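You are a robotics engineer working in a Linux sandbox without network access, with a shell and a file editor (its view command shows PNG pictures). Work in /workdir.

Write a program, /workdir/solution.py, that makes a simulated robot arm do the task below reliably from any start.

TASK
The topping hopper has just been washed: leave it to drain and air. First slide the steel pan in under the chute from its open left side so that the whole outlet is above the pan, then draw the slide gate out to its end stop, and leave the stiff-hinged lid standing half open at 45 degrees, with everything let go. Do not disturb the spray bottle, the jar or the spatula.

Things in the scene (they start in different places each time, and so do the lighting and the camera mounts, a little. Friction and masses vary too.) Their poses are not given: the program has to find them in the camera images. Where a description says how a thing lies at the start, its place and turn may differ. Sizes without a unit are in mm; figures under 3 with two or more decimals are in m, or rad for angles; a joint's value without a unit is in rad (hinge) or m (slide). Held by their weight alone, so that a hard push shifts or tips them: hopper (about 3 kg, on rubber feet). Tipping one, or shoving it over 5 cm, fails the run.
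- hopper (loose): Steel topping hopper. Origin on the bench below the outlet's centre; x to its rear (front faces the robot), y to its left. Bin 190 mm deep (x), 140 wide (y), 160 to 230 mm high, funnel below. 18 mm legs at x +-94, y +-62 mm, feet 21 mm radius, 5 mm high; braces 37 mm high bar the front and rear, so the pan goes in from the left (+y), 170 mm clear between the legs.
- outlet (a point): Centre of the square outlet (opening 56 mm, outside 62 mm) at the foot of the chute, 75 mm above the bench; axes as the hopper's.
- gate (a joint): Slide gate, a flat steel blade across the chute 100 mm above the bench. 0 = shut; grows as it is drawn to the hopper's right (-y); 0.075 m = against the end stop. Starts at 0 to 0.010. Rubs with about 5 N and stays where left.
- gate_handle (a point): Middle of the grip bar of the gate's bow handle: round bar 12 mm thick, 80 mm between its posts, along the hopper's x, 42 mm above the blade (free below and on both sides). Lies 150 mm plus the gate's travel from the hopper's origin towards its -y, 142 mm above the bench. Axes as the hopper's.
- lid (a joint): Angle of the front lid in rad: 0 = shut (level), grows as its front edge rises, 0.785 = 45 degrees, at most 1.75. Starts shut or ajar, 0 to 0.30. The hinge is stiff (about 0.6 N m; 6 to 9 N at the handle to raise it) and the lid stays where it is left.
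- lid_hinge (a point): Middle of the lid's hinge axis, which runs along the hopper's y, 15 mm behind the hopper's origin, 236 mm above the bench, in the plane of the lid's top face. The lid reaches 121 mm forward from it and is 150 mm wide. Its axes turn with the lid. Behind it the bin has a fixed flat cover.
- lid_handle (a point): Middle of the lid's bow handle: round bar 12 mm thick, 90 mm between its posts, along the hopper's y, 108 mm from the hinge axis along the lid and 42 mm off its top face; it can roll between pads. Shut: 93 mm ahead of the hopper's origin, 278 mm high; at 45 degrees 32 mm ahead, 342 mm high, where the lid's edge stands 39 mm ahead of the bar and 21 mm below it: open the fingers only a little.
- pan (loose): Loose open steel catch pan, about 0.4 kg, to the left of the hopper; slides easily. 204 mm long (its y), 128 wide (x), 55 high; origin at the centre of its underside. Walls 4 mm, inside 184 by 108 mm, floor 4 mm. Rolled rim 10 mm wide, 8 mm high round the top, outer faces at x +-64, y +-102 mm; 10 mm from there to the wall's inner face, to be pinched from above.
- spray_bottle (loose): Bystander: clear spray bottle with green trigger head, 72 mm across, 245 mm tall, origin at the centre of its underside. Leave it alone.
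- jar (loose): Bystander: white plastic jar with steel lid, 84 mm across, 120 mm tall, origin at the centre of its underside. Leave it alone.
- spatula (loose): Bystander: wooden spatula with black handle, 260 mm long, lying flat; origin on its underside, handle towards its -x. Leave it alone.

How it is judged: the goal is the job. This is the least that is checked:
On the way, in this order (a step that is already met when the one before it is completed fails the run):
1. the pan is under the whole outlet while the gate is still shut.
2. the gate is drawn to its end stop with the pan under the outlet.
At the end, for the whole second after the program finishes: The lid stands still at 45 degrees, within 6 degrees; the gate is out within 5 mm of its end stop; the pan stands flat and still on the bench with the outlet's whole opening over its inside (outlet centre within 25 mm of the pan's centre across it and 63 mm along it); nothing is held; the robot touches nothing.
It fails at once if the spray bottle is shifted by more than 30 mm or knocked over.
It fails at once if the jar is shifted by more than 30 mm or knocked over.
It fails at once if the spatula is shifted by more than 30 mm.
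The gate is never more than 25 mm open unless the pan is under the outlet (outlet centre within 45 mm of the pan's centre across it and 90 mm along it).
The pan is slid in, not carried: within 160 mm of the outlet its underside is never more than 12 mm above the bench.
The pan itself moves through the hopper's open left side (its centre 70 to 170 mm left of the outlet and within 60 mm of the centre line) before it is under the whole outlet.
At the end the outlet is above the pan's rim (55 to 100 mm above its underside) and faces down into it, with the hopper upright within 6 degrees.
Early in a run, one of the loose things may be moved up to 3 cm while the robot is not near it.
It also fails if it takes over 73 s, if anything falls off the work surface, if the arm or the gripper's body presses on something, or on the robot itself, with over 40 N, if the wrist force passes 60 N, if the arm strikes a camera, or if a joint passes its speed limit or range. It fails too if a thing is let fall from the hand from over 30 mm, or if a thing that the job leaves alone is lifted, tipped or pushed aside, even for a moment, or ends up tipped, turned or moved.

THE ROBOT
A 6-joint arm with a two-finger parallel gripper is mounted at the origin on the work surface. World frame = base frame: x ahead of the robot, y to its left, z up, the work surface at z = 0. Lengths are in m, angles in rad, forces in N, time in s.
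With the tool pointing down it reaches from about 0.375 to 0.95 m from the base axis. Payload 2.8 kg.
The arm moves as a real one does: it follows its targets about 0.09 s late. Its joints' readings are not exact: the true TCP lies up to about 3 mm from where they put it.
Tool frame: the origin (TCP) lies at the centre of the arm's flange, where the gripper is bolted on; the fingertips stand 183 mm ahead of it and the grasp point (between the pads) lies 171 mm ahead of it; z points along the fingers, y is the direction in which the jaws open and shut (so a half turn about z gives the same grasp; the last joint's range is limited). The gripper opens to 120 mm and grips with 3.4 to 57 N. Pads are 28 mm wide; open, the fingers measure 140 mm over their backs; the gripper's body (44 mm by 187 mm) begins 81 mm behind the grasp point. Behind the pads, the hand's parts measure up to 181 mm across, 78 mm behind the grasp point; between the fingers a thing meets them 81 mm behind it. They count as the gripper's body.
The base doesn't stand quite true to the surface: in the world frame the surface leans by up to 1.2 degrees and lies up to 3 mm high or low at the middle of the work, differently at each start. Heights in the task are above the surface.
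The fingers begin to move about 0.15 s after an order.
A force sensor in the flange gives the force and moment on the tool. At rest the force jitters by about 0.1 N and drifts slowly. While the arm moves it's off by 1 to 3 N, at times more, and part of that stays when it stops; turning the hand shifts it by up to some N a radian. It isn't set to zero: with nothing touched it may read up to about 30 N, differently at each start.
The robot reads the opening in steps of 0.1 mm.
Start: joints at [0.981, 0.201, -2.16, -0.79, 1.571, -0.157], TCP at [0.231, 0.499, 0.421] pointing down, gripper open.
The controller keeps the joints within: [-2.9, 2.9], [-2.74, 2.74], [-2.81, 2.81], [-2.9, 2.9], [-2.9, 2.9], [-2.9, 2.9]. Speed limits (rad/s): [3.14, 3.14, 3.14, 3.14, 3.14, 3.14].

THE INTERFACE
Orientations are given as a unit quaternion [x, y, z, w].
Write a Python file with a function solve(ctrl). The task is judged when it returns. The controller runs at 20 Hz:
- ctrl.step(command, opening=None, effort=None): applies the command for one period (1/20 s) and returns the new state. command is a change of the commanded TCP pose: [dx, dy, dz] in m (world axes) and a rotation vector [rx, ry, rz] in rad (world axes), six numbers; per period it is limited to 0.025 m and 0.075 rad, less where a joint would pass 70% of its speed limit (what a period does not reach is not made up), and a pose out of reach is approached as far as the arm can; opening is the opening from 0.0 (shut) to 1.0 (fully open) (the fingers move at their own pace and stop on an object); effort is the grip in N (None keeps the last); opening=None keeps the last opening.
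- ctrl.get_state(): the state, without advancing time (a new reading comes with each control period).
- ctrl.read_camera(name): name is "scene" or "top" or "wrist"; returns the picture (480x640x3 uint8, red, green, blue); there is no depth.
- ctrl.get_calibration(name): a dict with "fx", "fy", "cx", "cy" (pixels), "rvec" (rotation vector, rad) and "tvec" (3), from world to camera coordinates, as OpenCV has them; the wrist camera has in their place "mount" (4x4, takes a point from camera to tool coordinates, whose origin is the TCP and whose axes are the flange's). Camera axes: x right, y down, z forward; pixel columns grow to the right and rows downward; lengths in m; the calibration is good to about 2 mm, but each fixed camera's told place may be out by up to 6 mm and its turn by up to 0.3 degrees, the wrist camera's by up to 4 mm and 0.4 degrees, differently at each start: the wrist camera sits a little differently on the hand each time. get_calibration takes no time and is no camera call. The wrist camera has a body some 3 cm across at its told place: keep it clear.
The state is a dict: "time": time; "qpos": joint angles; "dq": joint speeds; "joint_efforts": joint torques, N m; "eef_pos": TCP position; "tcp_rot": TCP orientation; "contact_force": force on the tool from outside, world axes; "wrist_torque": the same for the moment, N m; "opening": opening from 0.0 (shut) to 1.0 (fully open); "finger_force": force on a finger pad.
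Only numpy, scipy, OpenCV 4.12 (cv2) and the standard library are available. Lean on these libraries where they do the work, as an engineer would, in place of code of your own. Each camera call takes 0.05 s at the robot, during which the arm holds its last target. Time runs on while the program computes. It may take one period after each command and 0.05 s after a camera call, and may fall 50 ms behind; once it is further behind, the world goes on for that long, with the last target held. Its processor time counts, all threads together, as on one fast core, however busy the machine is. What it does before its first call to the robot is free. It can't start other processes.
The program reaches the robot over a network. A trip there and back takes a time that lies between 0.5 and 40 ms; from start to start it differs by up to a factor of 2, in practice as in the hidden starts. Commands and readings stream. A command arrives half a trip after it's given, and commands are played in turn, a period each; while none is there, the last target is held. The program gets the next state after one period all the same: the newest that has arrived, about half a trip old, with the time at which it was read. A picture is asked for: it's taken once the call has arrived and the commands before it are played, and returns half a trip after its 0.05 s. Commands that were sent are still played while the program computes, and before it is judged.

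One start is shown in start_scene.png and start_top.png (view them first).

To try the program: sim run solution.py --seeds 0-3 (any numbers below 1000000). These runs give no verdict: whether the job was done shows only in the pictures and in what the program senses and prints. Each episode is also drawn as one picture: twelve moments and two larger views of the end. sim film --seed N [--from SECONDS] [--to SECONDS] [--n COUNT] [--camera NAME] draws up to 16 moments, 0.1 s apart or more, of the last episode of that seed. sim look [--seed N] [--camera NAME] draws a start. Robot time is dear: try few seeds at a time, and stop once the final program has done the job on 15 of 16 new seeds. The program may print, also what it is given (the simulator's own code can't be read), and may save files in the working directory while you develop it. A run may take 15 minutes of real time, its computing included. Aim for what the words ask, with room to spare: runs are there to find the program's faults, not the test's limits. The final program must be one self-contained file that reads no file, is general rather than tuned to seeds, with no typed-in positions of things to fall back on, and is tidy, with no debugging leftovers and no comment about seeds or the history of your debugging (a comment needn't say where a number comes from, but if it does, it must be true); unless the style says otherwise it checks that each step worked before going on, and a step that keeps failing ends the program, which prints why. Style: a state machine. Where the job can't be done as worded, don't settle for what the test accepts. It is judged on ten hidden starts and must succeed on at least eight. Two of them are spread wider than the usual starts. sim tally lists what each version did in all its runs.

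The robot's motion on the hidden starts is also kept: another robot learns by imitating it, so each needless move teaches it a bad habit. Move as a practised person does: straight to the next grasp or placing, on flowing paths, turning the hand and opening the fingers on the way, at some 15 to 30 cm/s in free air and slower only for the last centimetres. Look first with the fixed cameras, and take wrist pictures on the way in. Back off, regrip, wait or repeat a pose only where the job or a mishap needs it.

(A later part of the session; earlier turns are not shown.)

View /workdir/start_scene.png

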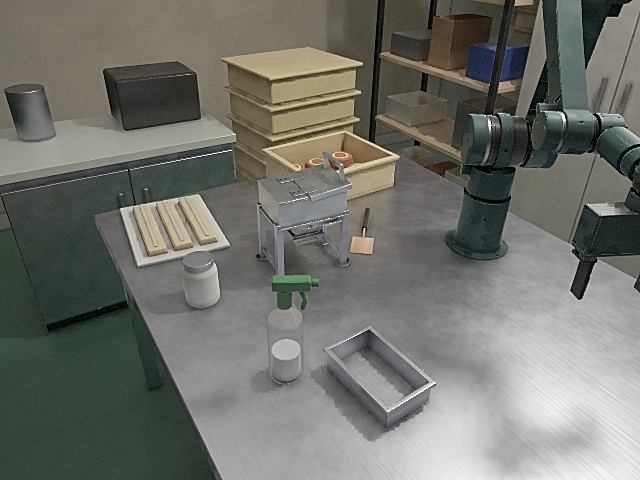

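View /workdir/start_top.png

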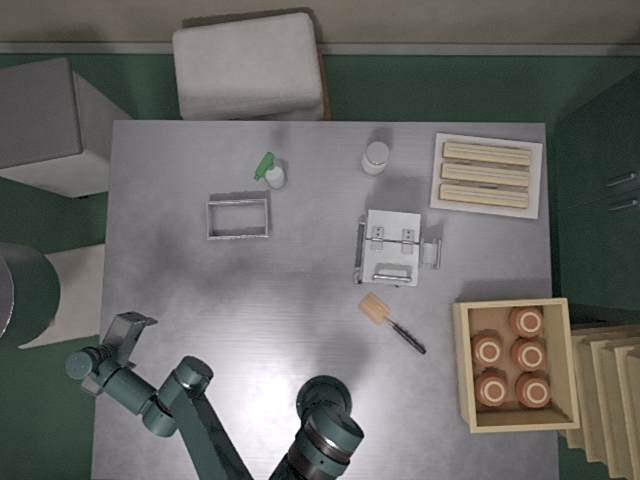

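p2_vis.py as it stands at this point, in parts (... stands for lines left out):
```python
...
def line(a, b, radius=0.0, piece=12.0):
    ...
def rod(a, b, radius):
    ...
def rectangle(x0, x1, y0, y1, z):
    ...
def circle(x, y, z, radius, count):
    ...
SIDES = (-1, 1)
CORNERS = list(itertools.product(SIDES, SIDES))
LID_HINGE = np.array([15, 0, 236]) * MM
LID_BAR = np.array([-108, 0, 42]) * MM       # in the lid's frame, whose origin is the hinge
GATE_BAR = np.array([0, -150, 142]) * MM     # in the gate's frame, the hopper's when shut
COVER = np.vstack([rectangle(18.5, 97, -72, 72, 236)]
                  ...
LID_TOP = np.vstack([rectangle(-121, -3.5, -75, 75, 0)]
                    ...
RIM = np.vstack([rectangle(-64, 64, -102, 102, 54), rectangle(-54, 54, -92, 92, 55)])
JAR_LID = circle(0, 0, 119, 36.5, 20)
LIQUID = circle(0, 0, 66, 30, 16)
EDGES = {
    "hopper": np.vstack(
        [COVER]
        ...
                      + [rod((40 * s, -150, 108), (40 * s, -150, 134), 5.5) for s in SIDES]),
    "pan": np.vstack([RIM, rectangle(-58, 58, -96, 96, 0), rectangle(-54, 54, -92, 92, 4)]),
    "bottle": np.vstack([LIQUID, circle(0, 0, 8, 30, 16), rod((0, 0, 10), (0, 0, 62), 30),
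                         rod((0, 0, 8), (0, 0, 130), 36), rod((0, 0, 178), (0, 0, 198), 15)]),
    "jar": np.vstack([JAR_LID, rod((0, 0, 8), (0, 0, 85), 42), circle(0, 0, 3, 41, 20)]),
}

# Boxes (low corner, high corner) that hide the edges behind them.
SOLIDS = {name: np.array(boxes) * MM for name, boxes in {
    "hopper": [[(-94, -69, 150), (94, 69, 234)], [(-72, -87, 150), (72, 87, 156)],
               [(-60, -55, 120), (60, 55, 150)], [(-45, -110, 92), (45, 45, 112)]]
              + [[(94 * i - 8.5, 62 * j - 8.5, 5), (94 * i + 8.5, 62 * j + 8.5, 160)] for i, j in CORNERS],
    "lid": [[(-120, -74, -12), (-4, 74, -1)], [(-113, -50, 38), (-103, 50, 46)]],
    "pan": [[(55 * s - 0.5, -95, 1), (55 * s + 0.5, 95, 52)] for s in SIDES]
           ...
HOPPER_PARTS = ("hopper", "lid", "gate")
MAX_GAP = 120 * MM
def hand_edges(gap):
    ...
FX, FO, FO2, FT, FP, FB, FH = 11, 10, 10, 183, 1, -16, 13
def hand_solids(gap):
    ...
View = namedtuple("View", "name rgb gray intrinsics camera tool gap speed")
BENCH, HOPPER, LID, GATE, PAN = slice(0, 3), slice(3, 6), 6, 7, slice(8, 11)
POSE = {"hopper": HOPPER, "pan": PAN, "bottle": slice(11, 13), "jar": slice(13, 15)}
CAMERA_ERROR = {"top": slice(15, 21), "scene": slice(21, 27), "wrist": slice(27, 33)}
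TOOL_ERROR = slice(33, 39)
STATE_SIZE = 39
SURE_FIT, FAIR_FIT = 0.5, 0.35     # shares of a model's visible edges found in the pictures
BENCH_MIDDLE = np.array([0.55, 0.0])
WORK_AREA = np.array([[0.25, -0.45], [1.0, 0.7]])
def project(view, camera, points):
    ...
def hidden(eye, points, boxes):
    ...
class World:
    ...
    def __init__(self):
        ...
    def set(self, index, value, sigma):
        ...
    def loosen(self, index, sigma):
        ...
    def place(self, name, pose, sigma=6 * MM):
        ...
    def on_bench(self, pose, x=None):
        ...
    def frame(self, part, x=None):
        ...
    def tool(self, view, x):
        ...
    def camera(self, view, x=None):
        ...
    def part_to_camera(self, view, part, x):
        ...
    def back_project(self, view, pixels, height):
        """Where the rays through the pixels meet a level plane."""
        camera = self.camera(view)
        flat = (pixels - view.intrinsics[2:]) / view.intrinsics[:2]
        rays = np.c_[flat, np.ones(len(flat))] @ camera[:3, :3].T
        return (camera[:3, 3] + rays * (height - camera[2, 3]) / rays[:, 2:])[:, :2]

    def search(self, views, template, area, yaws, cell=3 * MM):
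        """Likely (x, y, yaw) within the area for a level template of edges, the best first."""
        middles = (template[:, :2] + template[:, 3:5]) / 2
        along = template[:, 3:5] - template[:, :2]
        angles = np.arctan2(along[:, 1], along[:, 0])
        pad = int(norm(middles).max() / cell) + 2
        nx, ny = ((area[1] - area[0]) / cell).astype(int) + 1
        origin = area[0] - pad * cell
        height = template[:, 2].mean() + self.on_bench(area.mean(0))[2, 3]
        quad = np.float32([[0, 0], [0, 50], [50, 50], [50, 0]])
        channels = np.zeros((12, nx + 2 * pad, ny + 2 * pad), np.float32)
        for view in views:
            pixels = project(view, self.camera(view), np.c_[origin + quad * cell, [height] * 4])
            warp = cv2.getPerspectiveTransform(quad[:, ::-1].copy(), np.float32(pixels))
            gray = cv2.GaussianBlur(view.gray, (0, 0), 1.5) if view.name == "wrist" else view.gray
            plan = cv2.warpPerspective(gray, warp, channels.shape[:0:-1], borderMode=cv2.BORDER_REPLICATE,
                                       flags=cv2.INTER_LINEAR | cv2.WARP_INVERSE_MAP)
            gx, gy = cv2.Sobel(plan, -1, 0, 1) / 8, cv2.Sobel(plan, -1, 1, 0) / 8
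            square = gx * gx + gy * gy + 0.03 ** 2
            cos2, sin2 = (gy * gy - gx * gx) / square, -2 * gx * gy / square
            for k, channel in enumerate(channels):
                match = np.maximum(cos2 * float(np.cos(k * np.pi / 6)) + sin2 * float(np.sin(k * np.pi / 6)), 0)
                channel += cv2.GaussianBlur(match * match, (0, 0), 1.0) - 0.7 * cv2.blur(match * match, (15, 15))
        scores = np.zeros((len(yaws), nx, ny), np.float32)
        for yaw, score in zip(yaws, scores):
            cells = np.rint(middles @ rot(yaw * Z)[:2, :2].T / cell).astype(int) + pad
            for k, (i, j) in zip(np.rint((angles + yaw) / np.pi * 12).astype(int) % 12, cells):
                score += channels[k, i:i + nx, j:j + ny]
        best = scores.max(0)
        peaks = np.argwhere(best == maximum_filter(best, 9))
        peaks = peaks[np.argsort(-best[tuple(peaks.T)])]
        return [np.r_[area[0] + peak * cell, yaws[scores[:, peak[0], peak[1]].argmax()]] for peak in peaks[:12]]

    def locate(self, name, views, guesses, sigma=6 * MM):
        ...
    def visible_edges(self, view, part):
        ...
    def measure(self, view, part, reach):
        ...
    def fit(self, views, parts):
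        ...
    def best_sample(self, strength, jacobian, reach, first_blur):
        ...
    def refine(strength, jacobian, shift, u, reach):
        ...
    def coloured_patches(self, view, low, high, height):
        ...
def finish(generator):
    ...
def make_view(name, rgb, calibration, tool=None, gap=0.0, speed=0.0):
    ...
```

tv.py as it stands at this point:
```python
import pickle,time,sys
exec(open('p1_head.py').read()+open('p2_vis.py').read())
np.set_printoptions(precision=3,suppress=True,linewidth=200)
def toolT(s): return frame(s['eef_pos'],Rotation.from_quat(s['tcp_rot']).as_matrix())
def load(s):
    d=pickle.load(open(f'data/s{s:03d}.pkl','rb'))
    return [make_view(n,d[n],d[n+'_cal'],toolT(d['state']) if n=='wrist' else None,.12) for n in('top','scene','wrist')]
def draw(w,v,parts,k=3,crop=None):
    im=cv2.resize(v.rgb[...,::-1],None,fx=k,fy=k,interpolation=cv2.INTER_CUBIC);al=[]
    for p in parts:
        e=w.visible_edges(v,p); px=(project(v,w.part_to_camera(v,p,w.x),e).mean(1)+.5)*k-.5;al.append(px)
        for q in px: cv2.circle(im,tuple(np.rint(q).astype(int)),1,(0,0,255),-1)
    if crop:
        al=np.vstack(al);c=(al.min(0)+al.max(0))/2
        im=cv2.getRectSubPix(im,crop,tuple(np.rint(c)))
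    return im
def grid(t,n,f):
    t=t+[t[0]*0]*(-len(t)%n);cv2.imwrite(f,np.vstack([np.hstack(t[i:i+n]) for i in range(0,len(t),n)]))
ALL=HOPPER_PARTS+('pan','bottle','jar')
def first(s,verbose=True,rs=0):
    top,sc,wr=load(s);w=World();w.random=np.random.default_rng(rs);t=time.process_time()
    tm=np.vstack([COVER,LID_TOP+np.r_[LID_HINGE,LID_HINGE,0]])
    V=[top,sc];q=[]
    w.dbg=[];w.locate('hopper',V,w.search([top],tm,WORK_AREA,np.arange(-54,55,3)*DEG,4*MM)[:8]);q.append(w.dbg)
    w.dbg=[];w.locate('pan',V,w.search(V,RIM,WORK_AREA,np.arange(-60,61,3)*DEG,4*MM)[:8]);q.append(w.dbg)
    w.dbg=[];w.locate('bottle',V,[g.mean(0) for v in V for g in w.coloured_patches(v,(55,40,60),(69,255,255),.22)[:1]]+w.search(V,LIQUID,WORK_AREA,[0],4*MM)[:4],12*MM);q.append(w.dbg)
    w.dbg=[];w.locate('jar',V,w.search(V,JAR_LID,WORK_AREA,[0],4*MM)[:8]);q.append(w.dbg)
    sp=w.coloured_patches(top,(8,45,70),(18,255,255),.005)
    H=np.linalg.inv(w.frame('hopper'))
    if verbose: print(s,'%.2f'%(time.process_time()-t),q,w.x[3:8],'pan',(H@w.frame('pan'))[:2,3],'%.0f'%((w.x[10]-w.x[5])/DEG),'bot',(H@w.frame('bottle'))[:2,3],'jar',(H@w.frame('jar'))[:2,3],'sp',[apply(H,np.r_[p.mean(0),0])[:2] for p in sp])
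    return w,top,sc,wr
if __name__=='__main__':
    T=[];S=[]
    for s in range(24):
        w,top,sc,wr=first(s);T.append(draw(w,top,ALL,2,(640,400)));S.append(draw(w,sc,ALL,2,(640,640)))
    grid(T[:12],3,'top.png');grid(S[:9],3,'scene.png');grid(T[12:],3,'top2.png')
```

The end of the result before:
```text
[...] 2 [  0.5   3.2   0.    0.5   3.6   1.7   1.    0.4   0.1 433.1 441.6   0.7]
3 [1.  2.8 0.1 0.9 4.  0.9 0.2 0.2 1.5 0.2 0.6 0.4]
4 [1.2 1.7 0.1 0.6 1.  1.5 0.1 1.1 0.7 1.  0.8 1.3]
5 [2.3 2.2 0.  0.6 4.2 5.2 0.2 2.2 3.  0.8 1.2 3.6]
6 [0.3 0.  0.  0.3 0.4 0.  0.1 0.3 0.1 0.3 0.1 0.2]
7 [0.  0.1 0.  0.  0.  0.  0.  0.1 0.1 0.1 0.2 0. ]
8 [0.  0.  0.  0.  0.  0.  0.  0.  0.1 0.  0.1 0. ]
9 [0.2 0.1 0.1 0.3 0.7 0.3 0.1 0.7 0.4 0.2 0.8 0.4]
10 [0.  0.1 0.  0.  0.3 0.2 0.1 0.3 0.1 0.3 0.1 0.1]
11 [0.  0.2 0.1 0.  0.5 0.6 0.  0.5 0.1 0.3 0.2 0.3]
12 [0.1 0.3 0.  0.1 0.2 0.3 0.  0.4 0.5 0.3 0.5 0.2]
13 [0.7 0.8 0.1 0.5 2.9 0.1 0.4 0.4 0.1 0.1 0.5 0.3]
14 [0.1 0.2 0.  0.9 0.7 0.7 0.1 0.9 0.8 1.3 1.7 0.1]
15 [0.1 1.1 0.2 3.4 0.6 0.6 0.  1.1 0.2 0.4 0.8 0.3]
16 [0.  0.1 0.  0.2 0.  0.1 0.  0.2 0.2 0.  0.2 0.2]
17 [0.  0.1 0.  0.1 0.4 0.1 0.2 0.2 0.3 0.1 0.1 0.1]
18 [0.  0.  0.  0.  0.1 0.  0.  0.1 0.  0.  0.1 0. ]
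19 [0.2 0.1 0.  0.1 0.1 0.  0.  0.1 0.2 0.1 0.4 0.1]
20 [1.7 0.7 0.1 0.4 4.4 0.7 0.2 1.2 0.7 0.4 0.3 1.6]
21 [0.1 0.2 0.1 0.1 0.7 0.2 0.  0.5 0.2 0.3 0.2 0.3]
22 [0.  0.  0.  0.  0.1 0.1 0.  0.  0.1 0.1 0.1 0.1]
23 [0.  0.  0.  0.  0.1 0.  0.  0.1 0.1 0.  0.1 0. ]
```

```bash
cd /workdir; python3 - <<'E'
s=open('p2_vis.py').read()
a=s.index('    def search');b=s.index('        best = scores.max(0)')
s=s[:a]+'''    def plan_edges(self, views, origin, shape, height, cell):
        """Edge maps, one for each of 12 directions, of the views drawn onto a level plane."""
        quad = np.float32([[0, 0], [0, 50], [50, 50], [50, 0]])
        channels = np.zeros((12, *shape), np.float32)
        for view in views:
            pixels = project(view, self.camera(view), np.c_[origin + quad * cell, [height] * 4])
            warp = cv2.getPerspectiveTransform(quad[:, ::-1].copy(), np.float32(pixels))
            gray = cv2.GaussianBlur(view.gray, (0, 0), 1.5) if view.name == "wrist" else view.gray
            plan = cv2.warpPerspective(gray, warp, shape[::-1], borderMode=cv2.BORDER_REPLICATE,
                                       flags=cv2.INTER_LINEAR | cv2.WARP_INVERSE_MAP)
            gx, gy = cv2.Sobel(plan, -1, 0, 1) / 8, cv2.Sobel(plan, -1, 1, 0) / 8
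            square = gx * gx + gy * gy + 0.03 ** 2
            cos2, sin2 = (gy * gy - gx * gx) / square, -2 * gx * gy / square
            for channel, angle in zip(channels, np.float32(np.arange(12) * np.pi / 6)):
                channel += np.maximum(cos2 * np.cos(angle) + sin2 * np.sin(angle), 0) ** 2
        return [cv2.GaussianBlur(c, (0, 0), 1.0) - 0.7 * cv2.blur(c, (15, 15)) for c in channels]

    def search(self, name, views, area, yaws=(0.0,), cell=4 * MM):
        """Likely (x, y, yaw) of a thing within the area, the best first, from its level outlines."""
        nx, ny = np.rint((area[1] - area[0]) / cell).astype(int) + 1
        scores = np.zeros((len(yaws), nx, ny), np.float32)
        for outline in OUTLINES[name]:
            middles = (outline[:, :2] + outline[:, 3:5]) / 2
            angles = np.arctan2(outline[:, 4] - outline[:, 1], outline[:, 3] - outline[:, 0])
            pad = int(norm(middles).max() / cell) + 2
            height = outline[:, 2].mean() + self.on_bench(area.mean(0))[2, 3]
            channels = self.plan_edges(views, area[0] - pad * cell, (nx + 2 * pad, ny + 2 * pad), height, cell)
            for yaw, score in zip(yaws, scores):
                cells = np.rint(middles @ rot(yaw * Z)[:2, :2].T / cell).astype(int) + pad
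                for k, (i, j) in zip(np.rint((angles + yaw) / np.pi * 12).astype(int) % 12, cells):
                    score += channels[k][i:i + nx, j:j + ny]
'''+s[b:]
s=s.replace("peaks[:12]","peaks[:8]")
s=s.replace("# Boxes (low",'''# Level outlines by which each thing is searched for.
OUTLINES = {"hopper": [np.vstack([COVER, LID_TOP + np.r_[LID_HINGE, LID_HINGE, 0]])],
            "pan": [RIM],
            "bottle": [LIQUID, circle(0, 0, 8, 30, 16)],
            "jar": [JAR_LID, circle(0, 0, 100, 37, 20), circle(0, 0, 3, 41, 20)]}

# Boxes (low''')
open('p2_vis.py','w').write(s)
s=open('tv.py').read()
s=s.replace("w.search([top],tm,","w.search('hopper',[top],").replace("w.search(V,RIM,","w.search('pan',V,").replace("w.search(V,LIQUID,","w.search('bottle',V,").replace("w.search(V,JAR_LID,","w.search('jar',V,")
open('tv.py','w').write(s)
E
cat > hand.py <<'E'
import tv,copy
from tv import *
WR=[load(s)[2] for s in range(24)]
for it in range(3):
  for k in ('FX','FO','FO2','FT','FP','FB','FH'):
    v0=getattr(tv,k);r=[]
    for d in(-1.5,-1,-.5,0,.5,1,1.5):
        setattr(tv,k,v0+d);t=[];xs=[]
        for v in WR:
            w=World();t.append(finish(w.fit([v],['hand']))['hand']);xs.append(w.x[27:33])
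        xs=np.array(xs)/np.r_[[MM]*3,[DEG/10]*3]
        r.append((np.mean(t)-.004*(xs.mean(0)**2).sum(),v0+d,xs.mean(0),xs.std(0)))
    b=max(r,key=lambda a:a[0]);setattr(tv,k,b[1]);print(k,b)
T=[]
for v in WR[:8]:
    w=World();finish(w.fit([v],['hand']));T.append(draw(w,v,['hand'],2)[500:860,200:1100])
grid(T,2,'b.png')
E
export OPENBLAS_NUM_THREADS=1; python3 tv.py | cut -c1-100; python3 hand.py | tail -7
```

View /workdir/b.png

```text
0 0.60 [[0.58], [0.55], [0.52], [0.63]] [ 0.506 -0.116  0.091  0.177  0.008] pan [0.123 0.457] 4 bot
1 0.46 [[0.53], [0.63], [0.55], [0.65]] [ 0.68  -0.025 -0.102  0.184  0.003] pan [-0.199  0.234] 2 b
2 0.51 [[0.55], [0.58], [0.54], [0.57]] [ 0.581 -0.025  0.112  0.093  0.006] pan [-0.02   0.369] -24
3 0.56 [[0.55], [0.54], [0.55], [0.58]] [ 0.599 -0.065 -0.084  0.199  0.002] pan [-0.266  0.366] -9 
4 0.58 [[0.57], [0.66], [0.52], [0.59]] [ 0.505 -0.077 -0.073  0.285  0.008] pan [-0.019  0.459] -9 
5 0.56 [[0.59], [0.63], [0.51], [0.66]] [ 0.629 -0.173 -0.252  0.009  0.008] pan [-0.19   0.496] -4 
6 0.60 [[0.53], [0.6], [0.51], [0.61]] [ 0.539 -0.013  0.072  0.211  0.004] pan [0.03  0.319] -11 bo
7 0.57 [[0.55], [0.64], [0.53], [0.57]] [ 0.567 -0.049 -0.31   0.231  0.004] pan [-0.217  0.401] 31 
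8 0.57 [[0.64], [0.66], [0.6], [0.6]] [ 0.592 -0.102 -0.292  0.058  0.002] pan [-0.181  0.364] 11 bo
9 0.54 [[0.54], [0.58], [0.55], [0.61]] [ 0.579 -0.034 -0.018  0.009  0.004] pan [0.004 0.356] 17 bo
10 0.55 [[0.59], [0.59], [0.51], [0.6]] [ 0.632 -0.204 -0.443  0.157  0.008] pan [-0.362  0.367] 39 
11 0.54 [[0.55], [0.68], [0.6], [0.6]] [ 0.648 -0.156 -0.625  0.319  0.001] pan [-0.503  0.295] 21 b
12 0.55 [[0.58], [0.64], [0.6], [0.62]] [0.605 0.005 0.172 0.273 0.003] pan [0.028 0.239] -25 bot [0
13 0.64 [[0.22, 0.6], [0.57], [0.56], [0.56]] [ 0.604 -0.034 -0.429  0.284  0.007] pan [-0.276  0.37
14 0.53 [[0.52], [0.65], [0.54], [0.59]] [ 0.509 -0.059  0.341  0.124  0.004] pan [0.188 0.213] -11 
15 0.51 [[0.53], [0.62], [0.58], [0.53]] [ 0.515 -0.086 -0.525  0.176  0.002] pan [-0.12   0.259] 24
16 0.55 [[0.64], [0.65], [0.68], [0.67]] [ 0.575 -0.193 -0.036  0.038  0.006] pan [0.001 0.426] 16 b
17 0.52 [[0.57], [0.61], [0.53], [0.64]] [ 0.583 -0.183 -0.017  0.189  0.003] pan [-0.122  0.39 ] 6 
18 0.55 [[0.55], [0.56], [0.57], [0.62]] [ 0.555 -0.088  0.091  0.146  0.004] pan [0.008 0.387] -2 b
19 0.53 [[0.67], [0.58], [0.6], [0.64]] [ 0.598 -0.027 -0.459  0.107  0.006] pan [-0.291  0.336] 28 
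20 0.54 [[0.63], [0.65], [0.59], [0.53]] [ 0.563 -0.049  0.262  0.221  0.002] pan [0.001 0.417] 4 bo
21 0.57 [[0.55], [0.57], [0.2, 0.53], [0.56]] [ 0.643 -0.141 -0.067  0.298  0.008] pan [-0.114  0.42
22 0.54 [[0.57], [0.57], [0.52], [0.55]] [ 0.563 -0.097  0.034  0.019  0.007] pan [0.044 0.41 ] 11 b
23 0.56 [[0.59], [0.63], [0.56], [0.65]] [ 0.655 -0.04   0.209  0.219  0.004] pan [-0.012  0.416] -2
FX (np.float64(0.7446998869002411), 10.0, array([ 0.592,  2.052,  2.485, -0.037,  0.334, -0.006]), array([1.479, 1.591, 1.706, 0.759, 0.705, 1.285]))
FO (np.float64(0.7446998869002411), 8.5, array([ 0.592,  2.052,  2.485, -0.037,  0.334, -0.006]), array([1.479, 1.591, 1.706, 0.759, 0.705, 1.285]))
FO2 (np.float64(0.7446998869002411), 10.5, array([ 0.592,  2.052,  2.485, -0.037,  0.334, -0.006]), array([1.479, 1.591, 1.706, 0.759, 0.705, 1.285]))
FT (np.float64(0.747955322470029), 181.5, array([ 0.445,  2.164,  2.407, -0.206,  0.269,  0.06 ]), array([1.298, 1.517, 1.649, 0.726, 0.713, 1.299]))
FP (np.float64(0.747955322470029), 1, array([ 0.445,  2.164,  2.407, -0.206,  0.269,  0.06 ]), array([1.298, 1.517, 1.649, 0.726, 0.713, 1.299]))
FB (np.float64(0.747955322470029), -14.0, array([ 0.445,  2.164,  2.407, -0.206,  0.269,  0.06 ]), array([1.298, 1.517, 1.649, 0.726, 0.713, 1.299]))
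FH (np.float64(0.747955322470029), 12.0, array([ 0.445,  2.164,  2.407, -0.206,  0.269,  0.06 ]), array([1.298, 1.517, 1.649, 0.726, 0.713, 1.299]))
```

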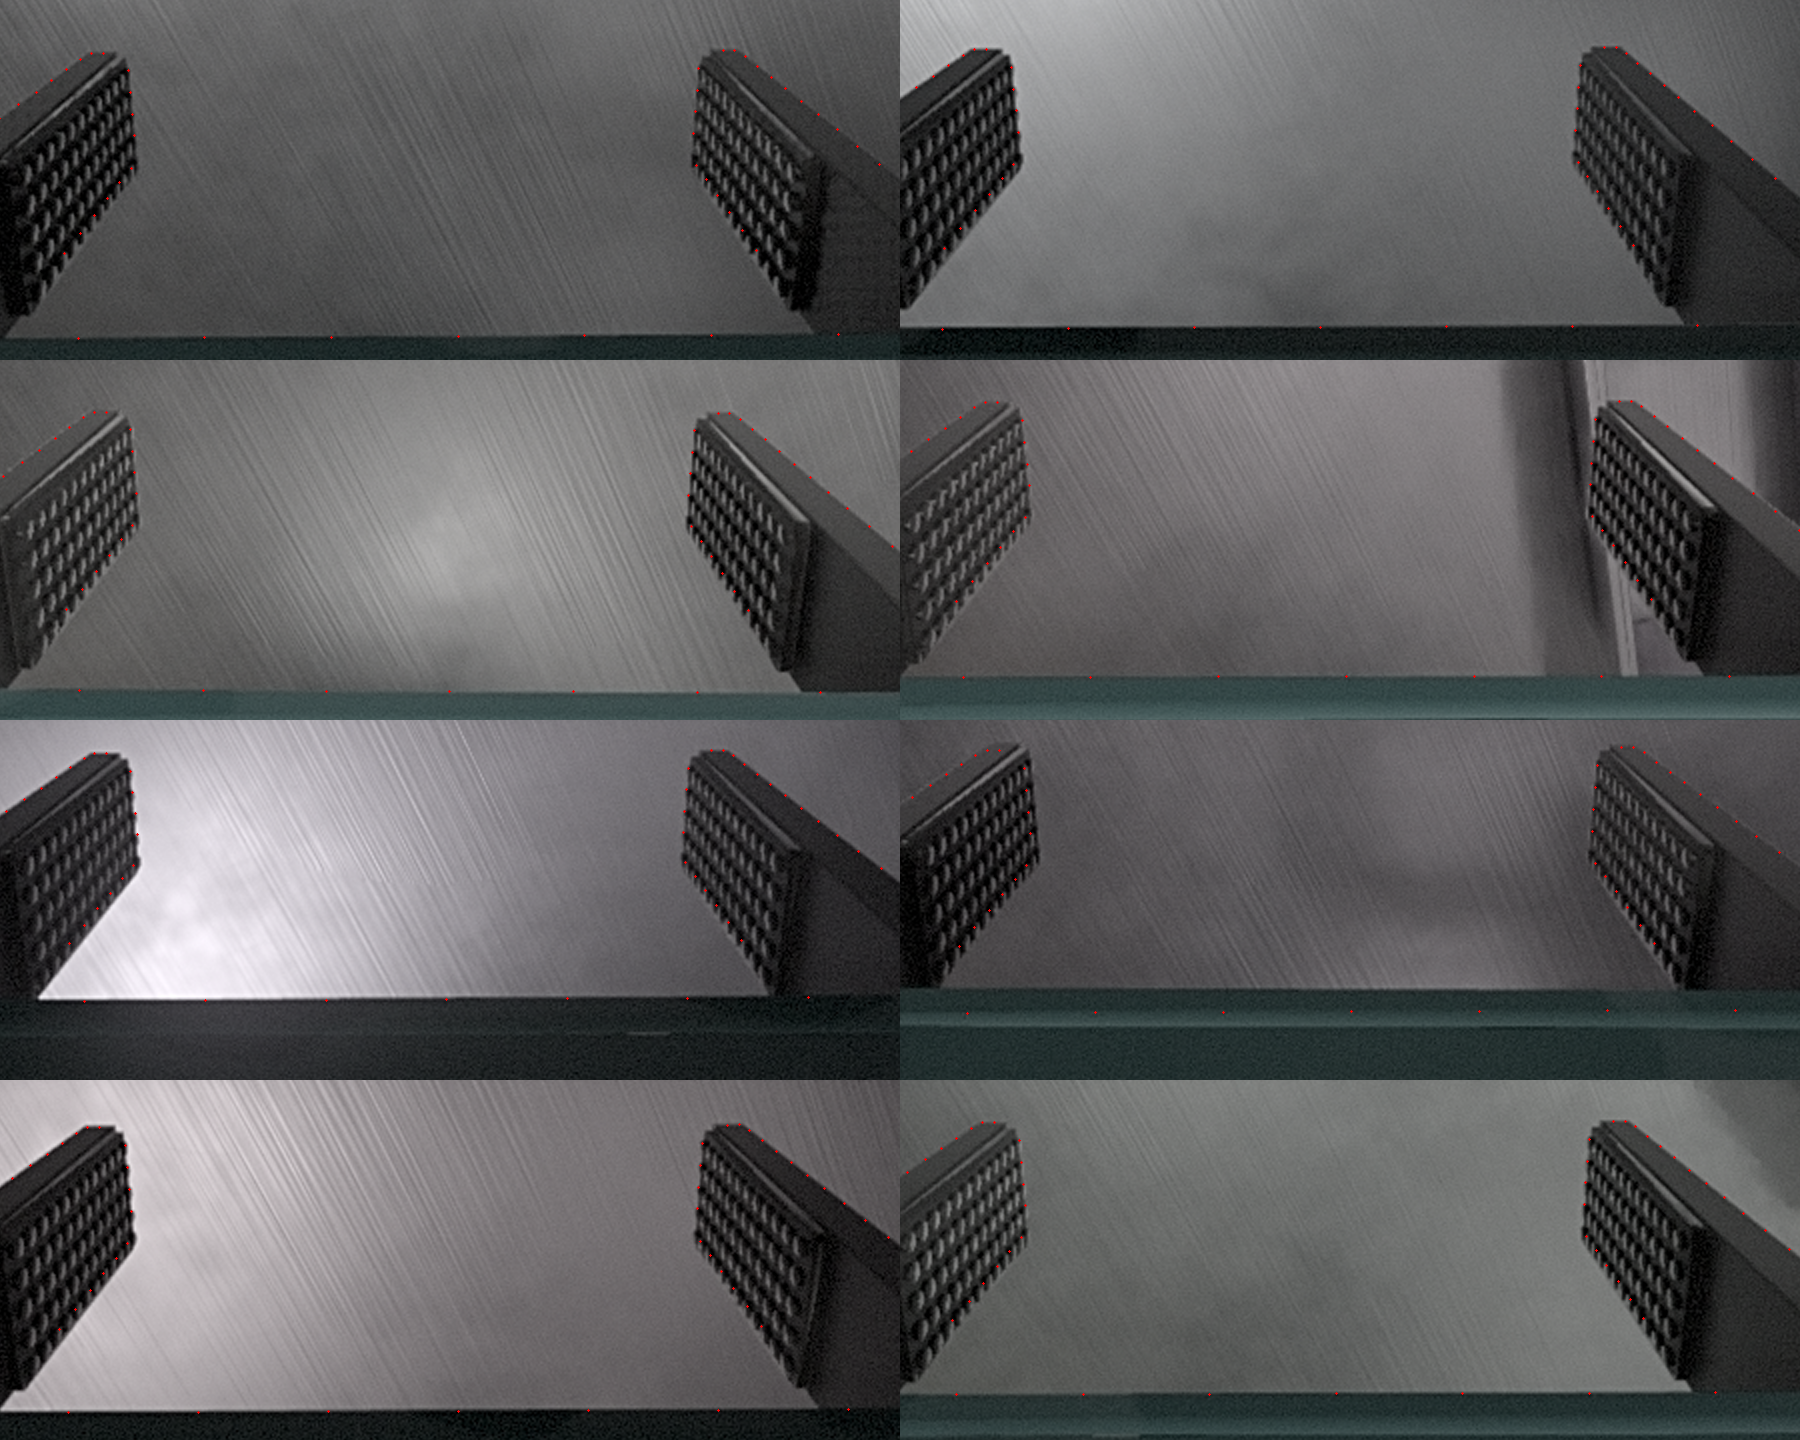

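```bash
cd /workdir; cat > he.py <<'E'
import tv,copy
from tv import *
log,pics,H,P=pickle.load(open('data/ex0.pkl','rb'))
wp=[p for p in pics if p['name']=='wrist']
w,top,sc,wr=first(0)
def V(p,s=None): return make_view('wrist',p['im'],p['cal'],toolT(p['after']),p['after']['opening']*.12,0)
still=[3,6,7,8,11,14,15,16,17]
w.loosen(slice(3,15),[.003,.003,.01,.05,.003,.003,.003,.01,.003,.003,.003,.003])
x0,c0=w.x.copy(),w.cov.copy()
for rep in range(3):
  w.cov=c0.copy();T=[]
  for i in still:
    v=V(wp[i]);t=time.process_time();parts=HOPPER_PARTS+('bottle','jar') if i>3 else ('pan','bottle')
    q=finish(w.fit([v],parts));T.append(draw(w,v,ALL,1))
    if rep!=1: print(i,'%.3f'%(time.process_time()-t),np.array(list(q.values())).round(2),w.x[3:13],w.x[:3],'mount',w.x[27:30]*1e3,w.x[30:33]/DEG,'tool',w.x[33:36]*1e3)
print(np.sqrt(np.diag(w.cov))[27:33]*1e3)
grid(T,3,'a.png')
cam=wr.camera@frame(w.x[27:30],rot(w.x[30:33]))
for u,v in((430,79),(474,78),(1367,76),(1409,75),(507,250),(1338,250),(492,100),(1349,100)):
    d=cam[:3,:3]@np.r_[(np.array([u/3-.33,v/3+250-.33])-wr.intrinsics[2:])/wr.intrinsics[:2],1];o=cam[:3,3];print((o+d*(.183-o[2])/d[2])*1e3)
for i in (1,2,4,9,10,12,13):
    p=wp[i];u=copy.deepcopy(w);v=V(p)._replace(speed=.3);q=finish(u.fit([v],('pan',) if i<5 else HOPPER_PARTS))
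    est=u.camera(v)[:3,3];a=w.camera(v,np.r_[w.x[:33],np.zeros(6)])[:3,3];b=w.camera(v._replace(tool=toolT(p['before'])),np.r_[w.x[:33],np.zeros(6)])[:3,3]
    f=(est-b)@(a-b)/((a-b)@(a-b));print(i,'dt',round(p['after']['time']-p['before']['time'],3),'dist',norm(a-b).round(4),'frac',f.round(2),'perp',norm(est-b-f*(a-b)).round(4),q)
E
export OPENBLAS_NUM_THREADS=1; python3 he.py
```

View /workdir/a.png

```text
0 0.55 [[0.58], [0.55], [0.52], [0.63]] [ 0.506 -0.116  0.091  0.177  0.008] pan [0.123 0.457] 4 bot [0.257 0.25 ] jar [ 0.296 -0.066] sp [array([-0.084, -0.222])]
3 0.063 [0.52 0.67] [ 0.506 -0.116  0.092  0.177  0.008  0.581  0.348  0.161  0.742  0.157] [0.004 0.001 0.009] mount [ 1.063 -2.196  1.391] [0.046 0.037 0.071] tool [0.182 0.108 0.19 ]
6 0.055 [0.47 0.   0.   0.   0.73] [ 0.518 -0.11   0.087  0.178  0.009  0.58   0.348  0.162  0.741  0.157] [0.004 0.003 0.01 ] mount [-0.353 -1.669  1.549] [0.042 0.015 0.026] tool [-0.097 -0.411  0.068]
7 0.063 [0.41 0.   0.   0.   0.69] [ 0.518 -0.109  0.087  0.178  0.008  0.58   0.348  0.163  0.741  0.158] [0.004 0.003 0.01 ] mount [-0.627 -2.117  1.428] [ 0.032  0.046 -0.039] tool [ 0.131 -0.468  0.211]
8 0.090 [0.48 0.5  0.   0.   0.62] [ 0.519 -0.107  0.088  0.153  0.008  0.581  0.35   0.162  0.743  0.158] [0.005 0.004 0.009] mount [ 0.594 -3.309  0.099] [-0.068  0.133  0.084] tool [-0.243  0.858  0.358]
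11 0.081 [0.52 0.51 0.68 0.   0.  ] [ 0.519 -0.104  0.086  0.165  0.01   0.581  0.352  0.162  0.743  0.16 ] [0.004 0.004 0.01 ] mount [ 0.395 -4.713 -1.527] [-0.003  0.097  0.117] tool [ 0.33   0.302 -0.33 ]
14 0.101 [0.54 0.65 0.5  0.43 0.  ] [ 0.518 -0.103  0.088  0.168  0.01   0.58   0.352  0.162  0.742  0.159] [0.005 0.001 0.011] mount [ 0.141 -4.558 -2.086] [ 0.028  0.046 -0.001] tool [-0.026  0.109 -0.086]
15 0.089 [0.51 0.63 0.64 0.47 0.  ] [ 0.518 -0.103  0.089  0.166  0.01   0.58   0.352  0.162  0.742  0.159] [0.005 0.001 0.011] mount [-0.036 -4.403 -2.649] [ 0.042  0.027 -0.044] tool [-0.072  0.28  -0.682]
16 0.108 [0.51 0.58 0.49 0.51 0.63] [ 0.518 -0.103  0.088  0.166  0.01   0.579  0.352  0.161  0.741  0.158] [ 0.005 -0.     0.011] mount [-0.389 -4.466 -2.837] [-0.007  0.046 -0.024] tool [-0.071 -0.15  -0.063]
17 0.104 [0.44 0.54 0.41 0.55 0.51] [ 0.517 -0.102  0.089  0.165  0.01   0.578  0.351  0.162  0.741  0.158] [0.006 0.    0.011] mount [-1.455 -3.812 -3.216] [-0.012  0.127 -0.051] tool [-0.184 -0.66  -0.033]
3 0.068 [0.53 0.67] [ 0.517 -0.1    0.091  0.164  0.01   0.578  0.351  0.162  0.74   0.159] [0.005 0.    0.013] mount [-1.68  -2.704 -1.332] [ 0.014  0.102 -0.044] tool [-0.006 -0.033  0.029]
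6 0.064 [0.52 0.   0.   0.   0.76] [ 0.516 -0.101  0.091  0.165  0.01   0.578  0.351  0.162  0.741  0.159] [0.005 0.    0.013] mount [-1.472 -2.954 -1.462] [ 0.019  0.112 -0.078] tool [0.094 0.065 0.005]
7 0.074 [0.41 0.   0.03 0.   0.66] [ 0.516 -0.101  0.091  0.165  0.01   0.578  0.351  0.163  0.741  0.159] [0.005 0.    0.012] mount [-1.513 -3.052 -1.419] [ 0.017  0.112 -0.117] tool [ 0.007 -0.08   0.086]
8 0.098 [0.49 0.57 0.   0.   0.64] [ 0.516 -0.101  0.09   0.165  0.01   0.578  0.35   0.162  0.74   0.159] [0.006 0.001 0.01 ] mount [-0.583 -2.508 -1.417] [ 0.059  0.013 -0.094] tool [-0.114  0.271  0.284]
11 0.094 [0.54 0.49 0.68 0.   0.  ] [ 0.516 -0.101  0.091  0.17   0.01   0.578  0.351  0.162  0.74   0.16 ] [0.005 0.001 0.011] mount [-1.049 -2.45  -1.722] [ 0.096  0.018 -0.097] tool [-0.025 -0.168 -0.38 ]
14 0.118 [0.56 0.65 0.51 0.5  0.  ] [ 0.516 -0.101  0.091  0.165  0.01   0.578  0.35   0.162  0.74   0.159] [0.005 0.001 0.012] mount [-1.28  -2.221 -1.143] [ 0.167  0.072 -0.101] tool [-0.109 -0.262  0.145]
15 0.094 [0.52 0.63 0.63 0.52 0.  ] [ 0.516 -0.101  0.091  0.164  0.01   0.577  0.35   0.161  0.739  0.159] [0.005 0.001 0.013] mount [-1.321 -2.184 -1.485] [ 0.16   0.044 -0.112] tool [-0.04   0.146 -0.514]
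16 0.113 [0.52 0.59 0.5  0.51 0.66] [ 0.516 -0.101  0.091  0.164  0.01   0.578  0.35   0.161  0.74   0.158] [0.005 0.001 0.013] mount [-0.953 -2.601 -1.209] [ 0.133  0.052 -0.101] tool [-0.336  0.281  0.07 ]
17 0.109 [0.45 0.54 0.41 0.57 0.52] [ 0.516 -0.101  0.091  0.164  0.01   0.577  0.35   0.161  0.74   0.158] [0.005 0.001 0.012] mount [-1.265 -2.629 -1.277] [ 0.106  0.102 -0.101] tool [-0.183  0.01  -0.07 ]
[0.6   0.673 0.739 1.214 1.199 1.55 ]
[ 12.84  -70.913 183.   ]
[ 12.998 -64.56  183.   ]
[ 13.421  64.148 183.   ]
[ 13.579  70.191 183.   ]
[-14.083 -62.151 183.   ]
[-13.987  62.142 183.   ]
[  9.646 -62.267 183.   ]
[  9.759  61.851 183.   ]
1 dt 0.058 dist 0.013 frac -0.03 perp 0.0055 {'pan': np.float64(0.41623171890686084)}
2 dt 0.067 dist 0.0105 frac 0.18 perp 0.0056 {'pan': np.float64(0.459837665732732)}
4 dt 0.058 dist 0.0153 frac 0.21 perp 0.001 {'pan': np.float64(0.5866947479212082)}
9 dt 0.058 dist 0.0113 frac 0.5 perp 0.003 {'hopper': np.float64(0.3718002516698346), 'lid': np.float64(0.445979188401133), 'gate': np.float64(0.3350304103458337)}
10 dt 0.058 dist 0.0085 frac 0.55 perp 0.0013 {'hopper': np.float64(0.42825346641293377), 'lid': np.float64(0.4965818684085407), 'gate': np.float64(0.50240849795253)}
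12 dt 0.067 dist 0.0153 frac 0.52 perp 0.0011 {'hopper': np.float64(0.44148361394706886), 'lid': np.float64(0.5745255083613661), 'gate': np.float64(0.494777473297204)}
13 dt 0.058 dist 0.0097 frac 0.61 perp 0.0012 {'hopper': np.float64(0.47815732880641915), 'lid': np.float64(0.5228394153373461), 'gate': np.float64(0.5524341260401655)}
```

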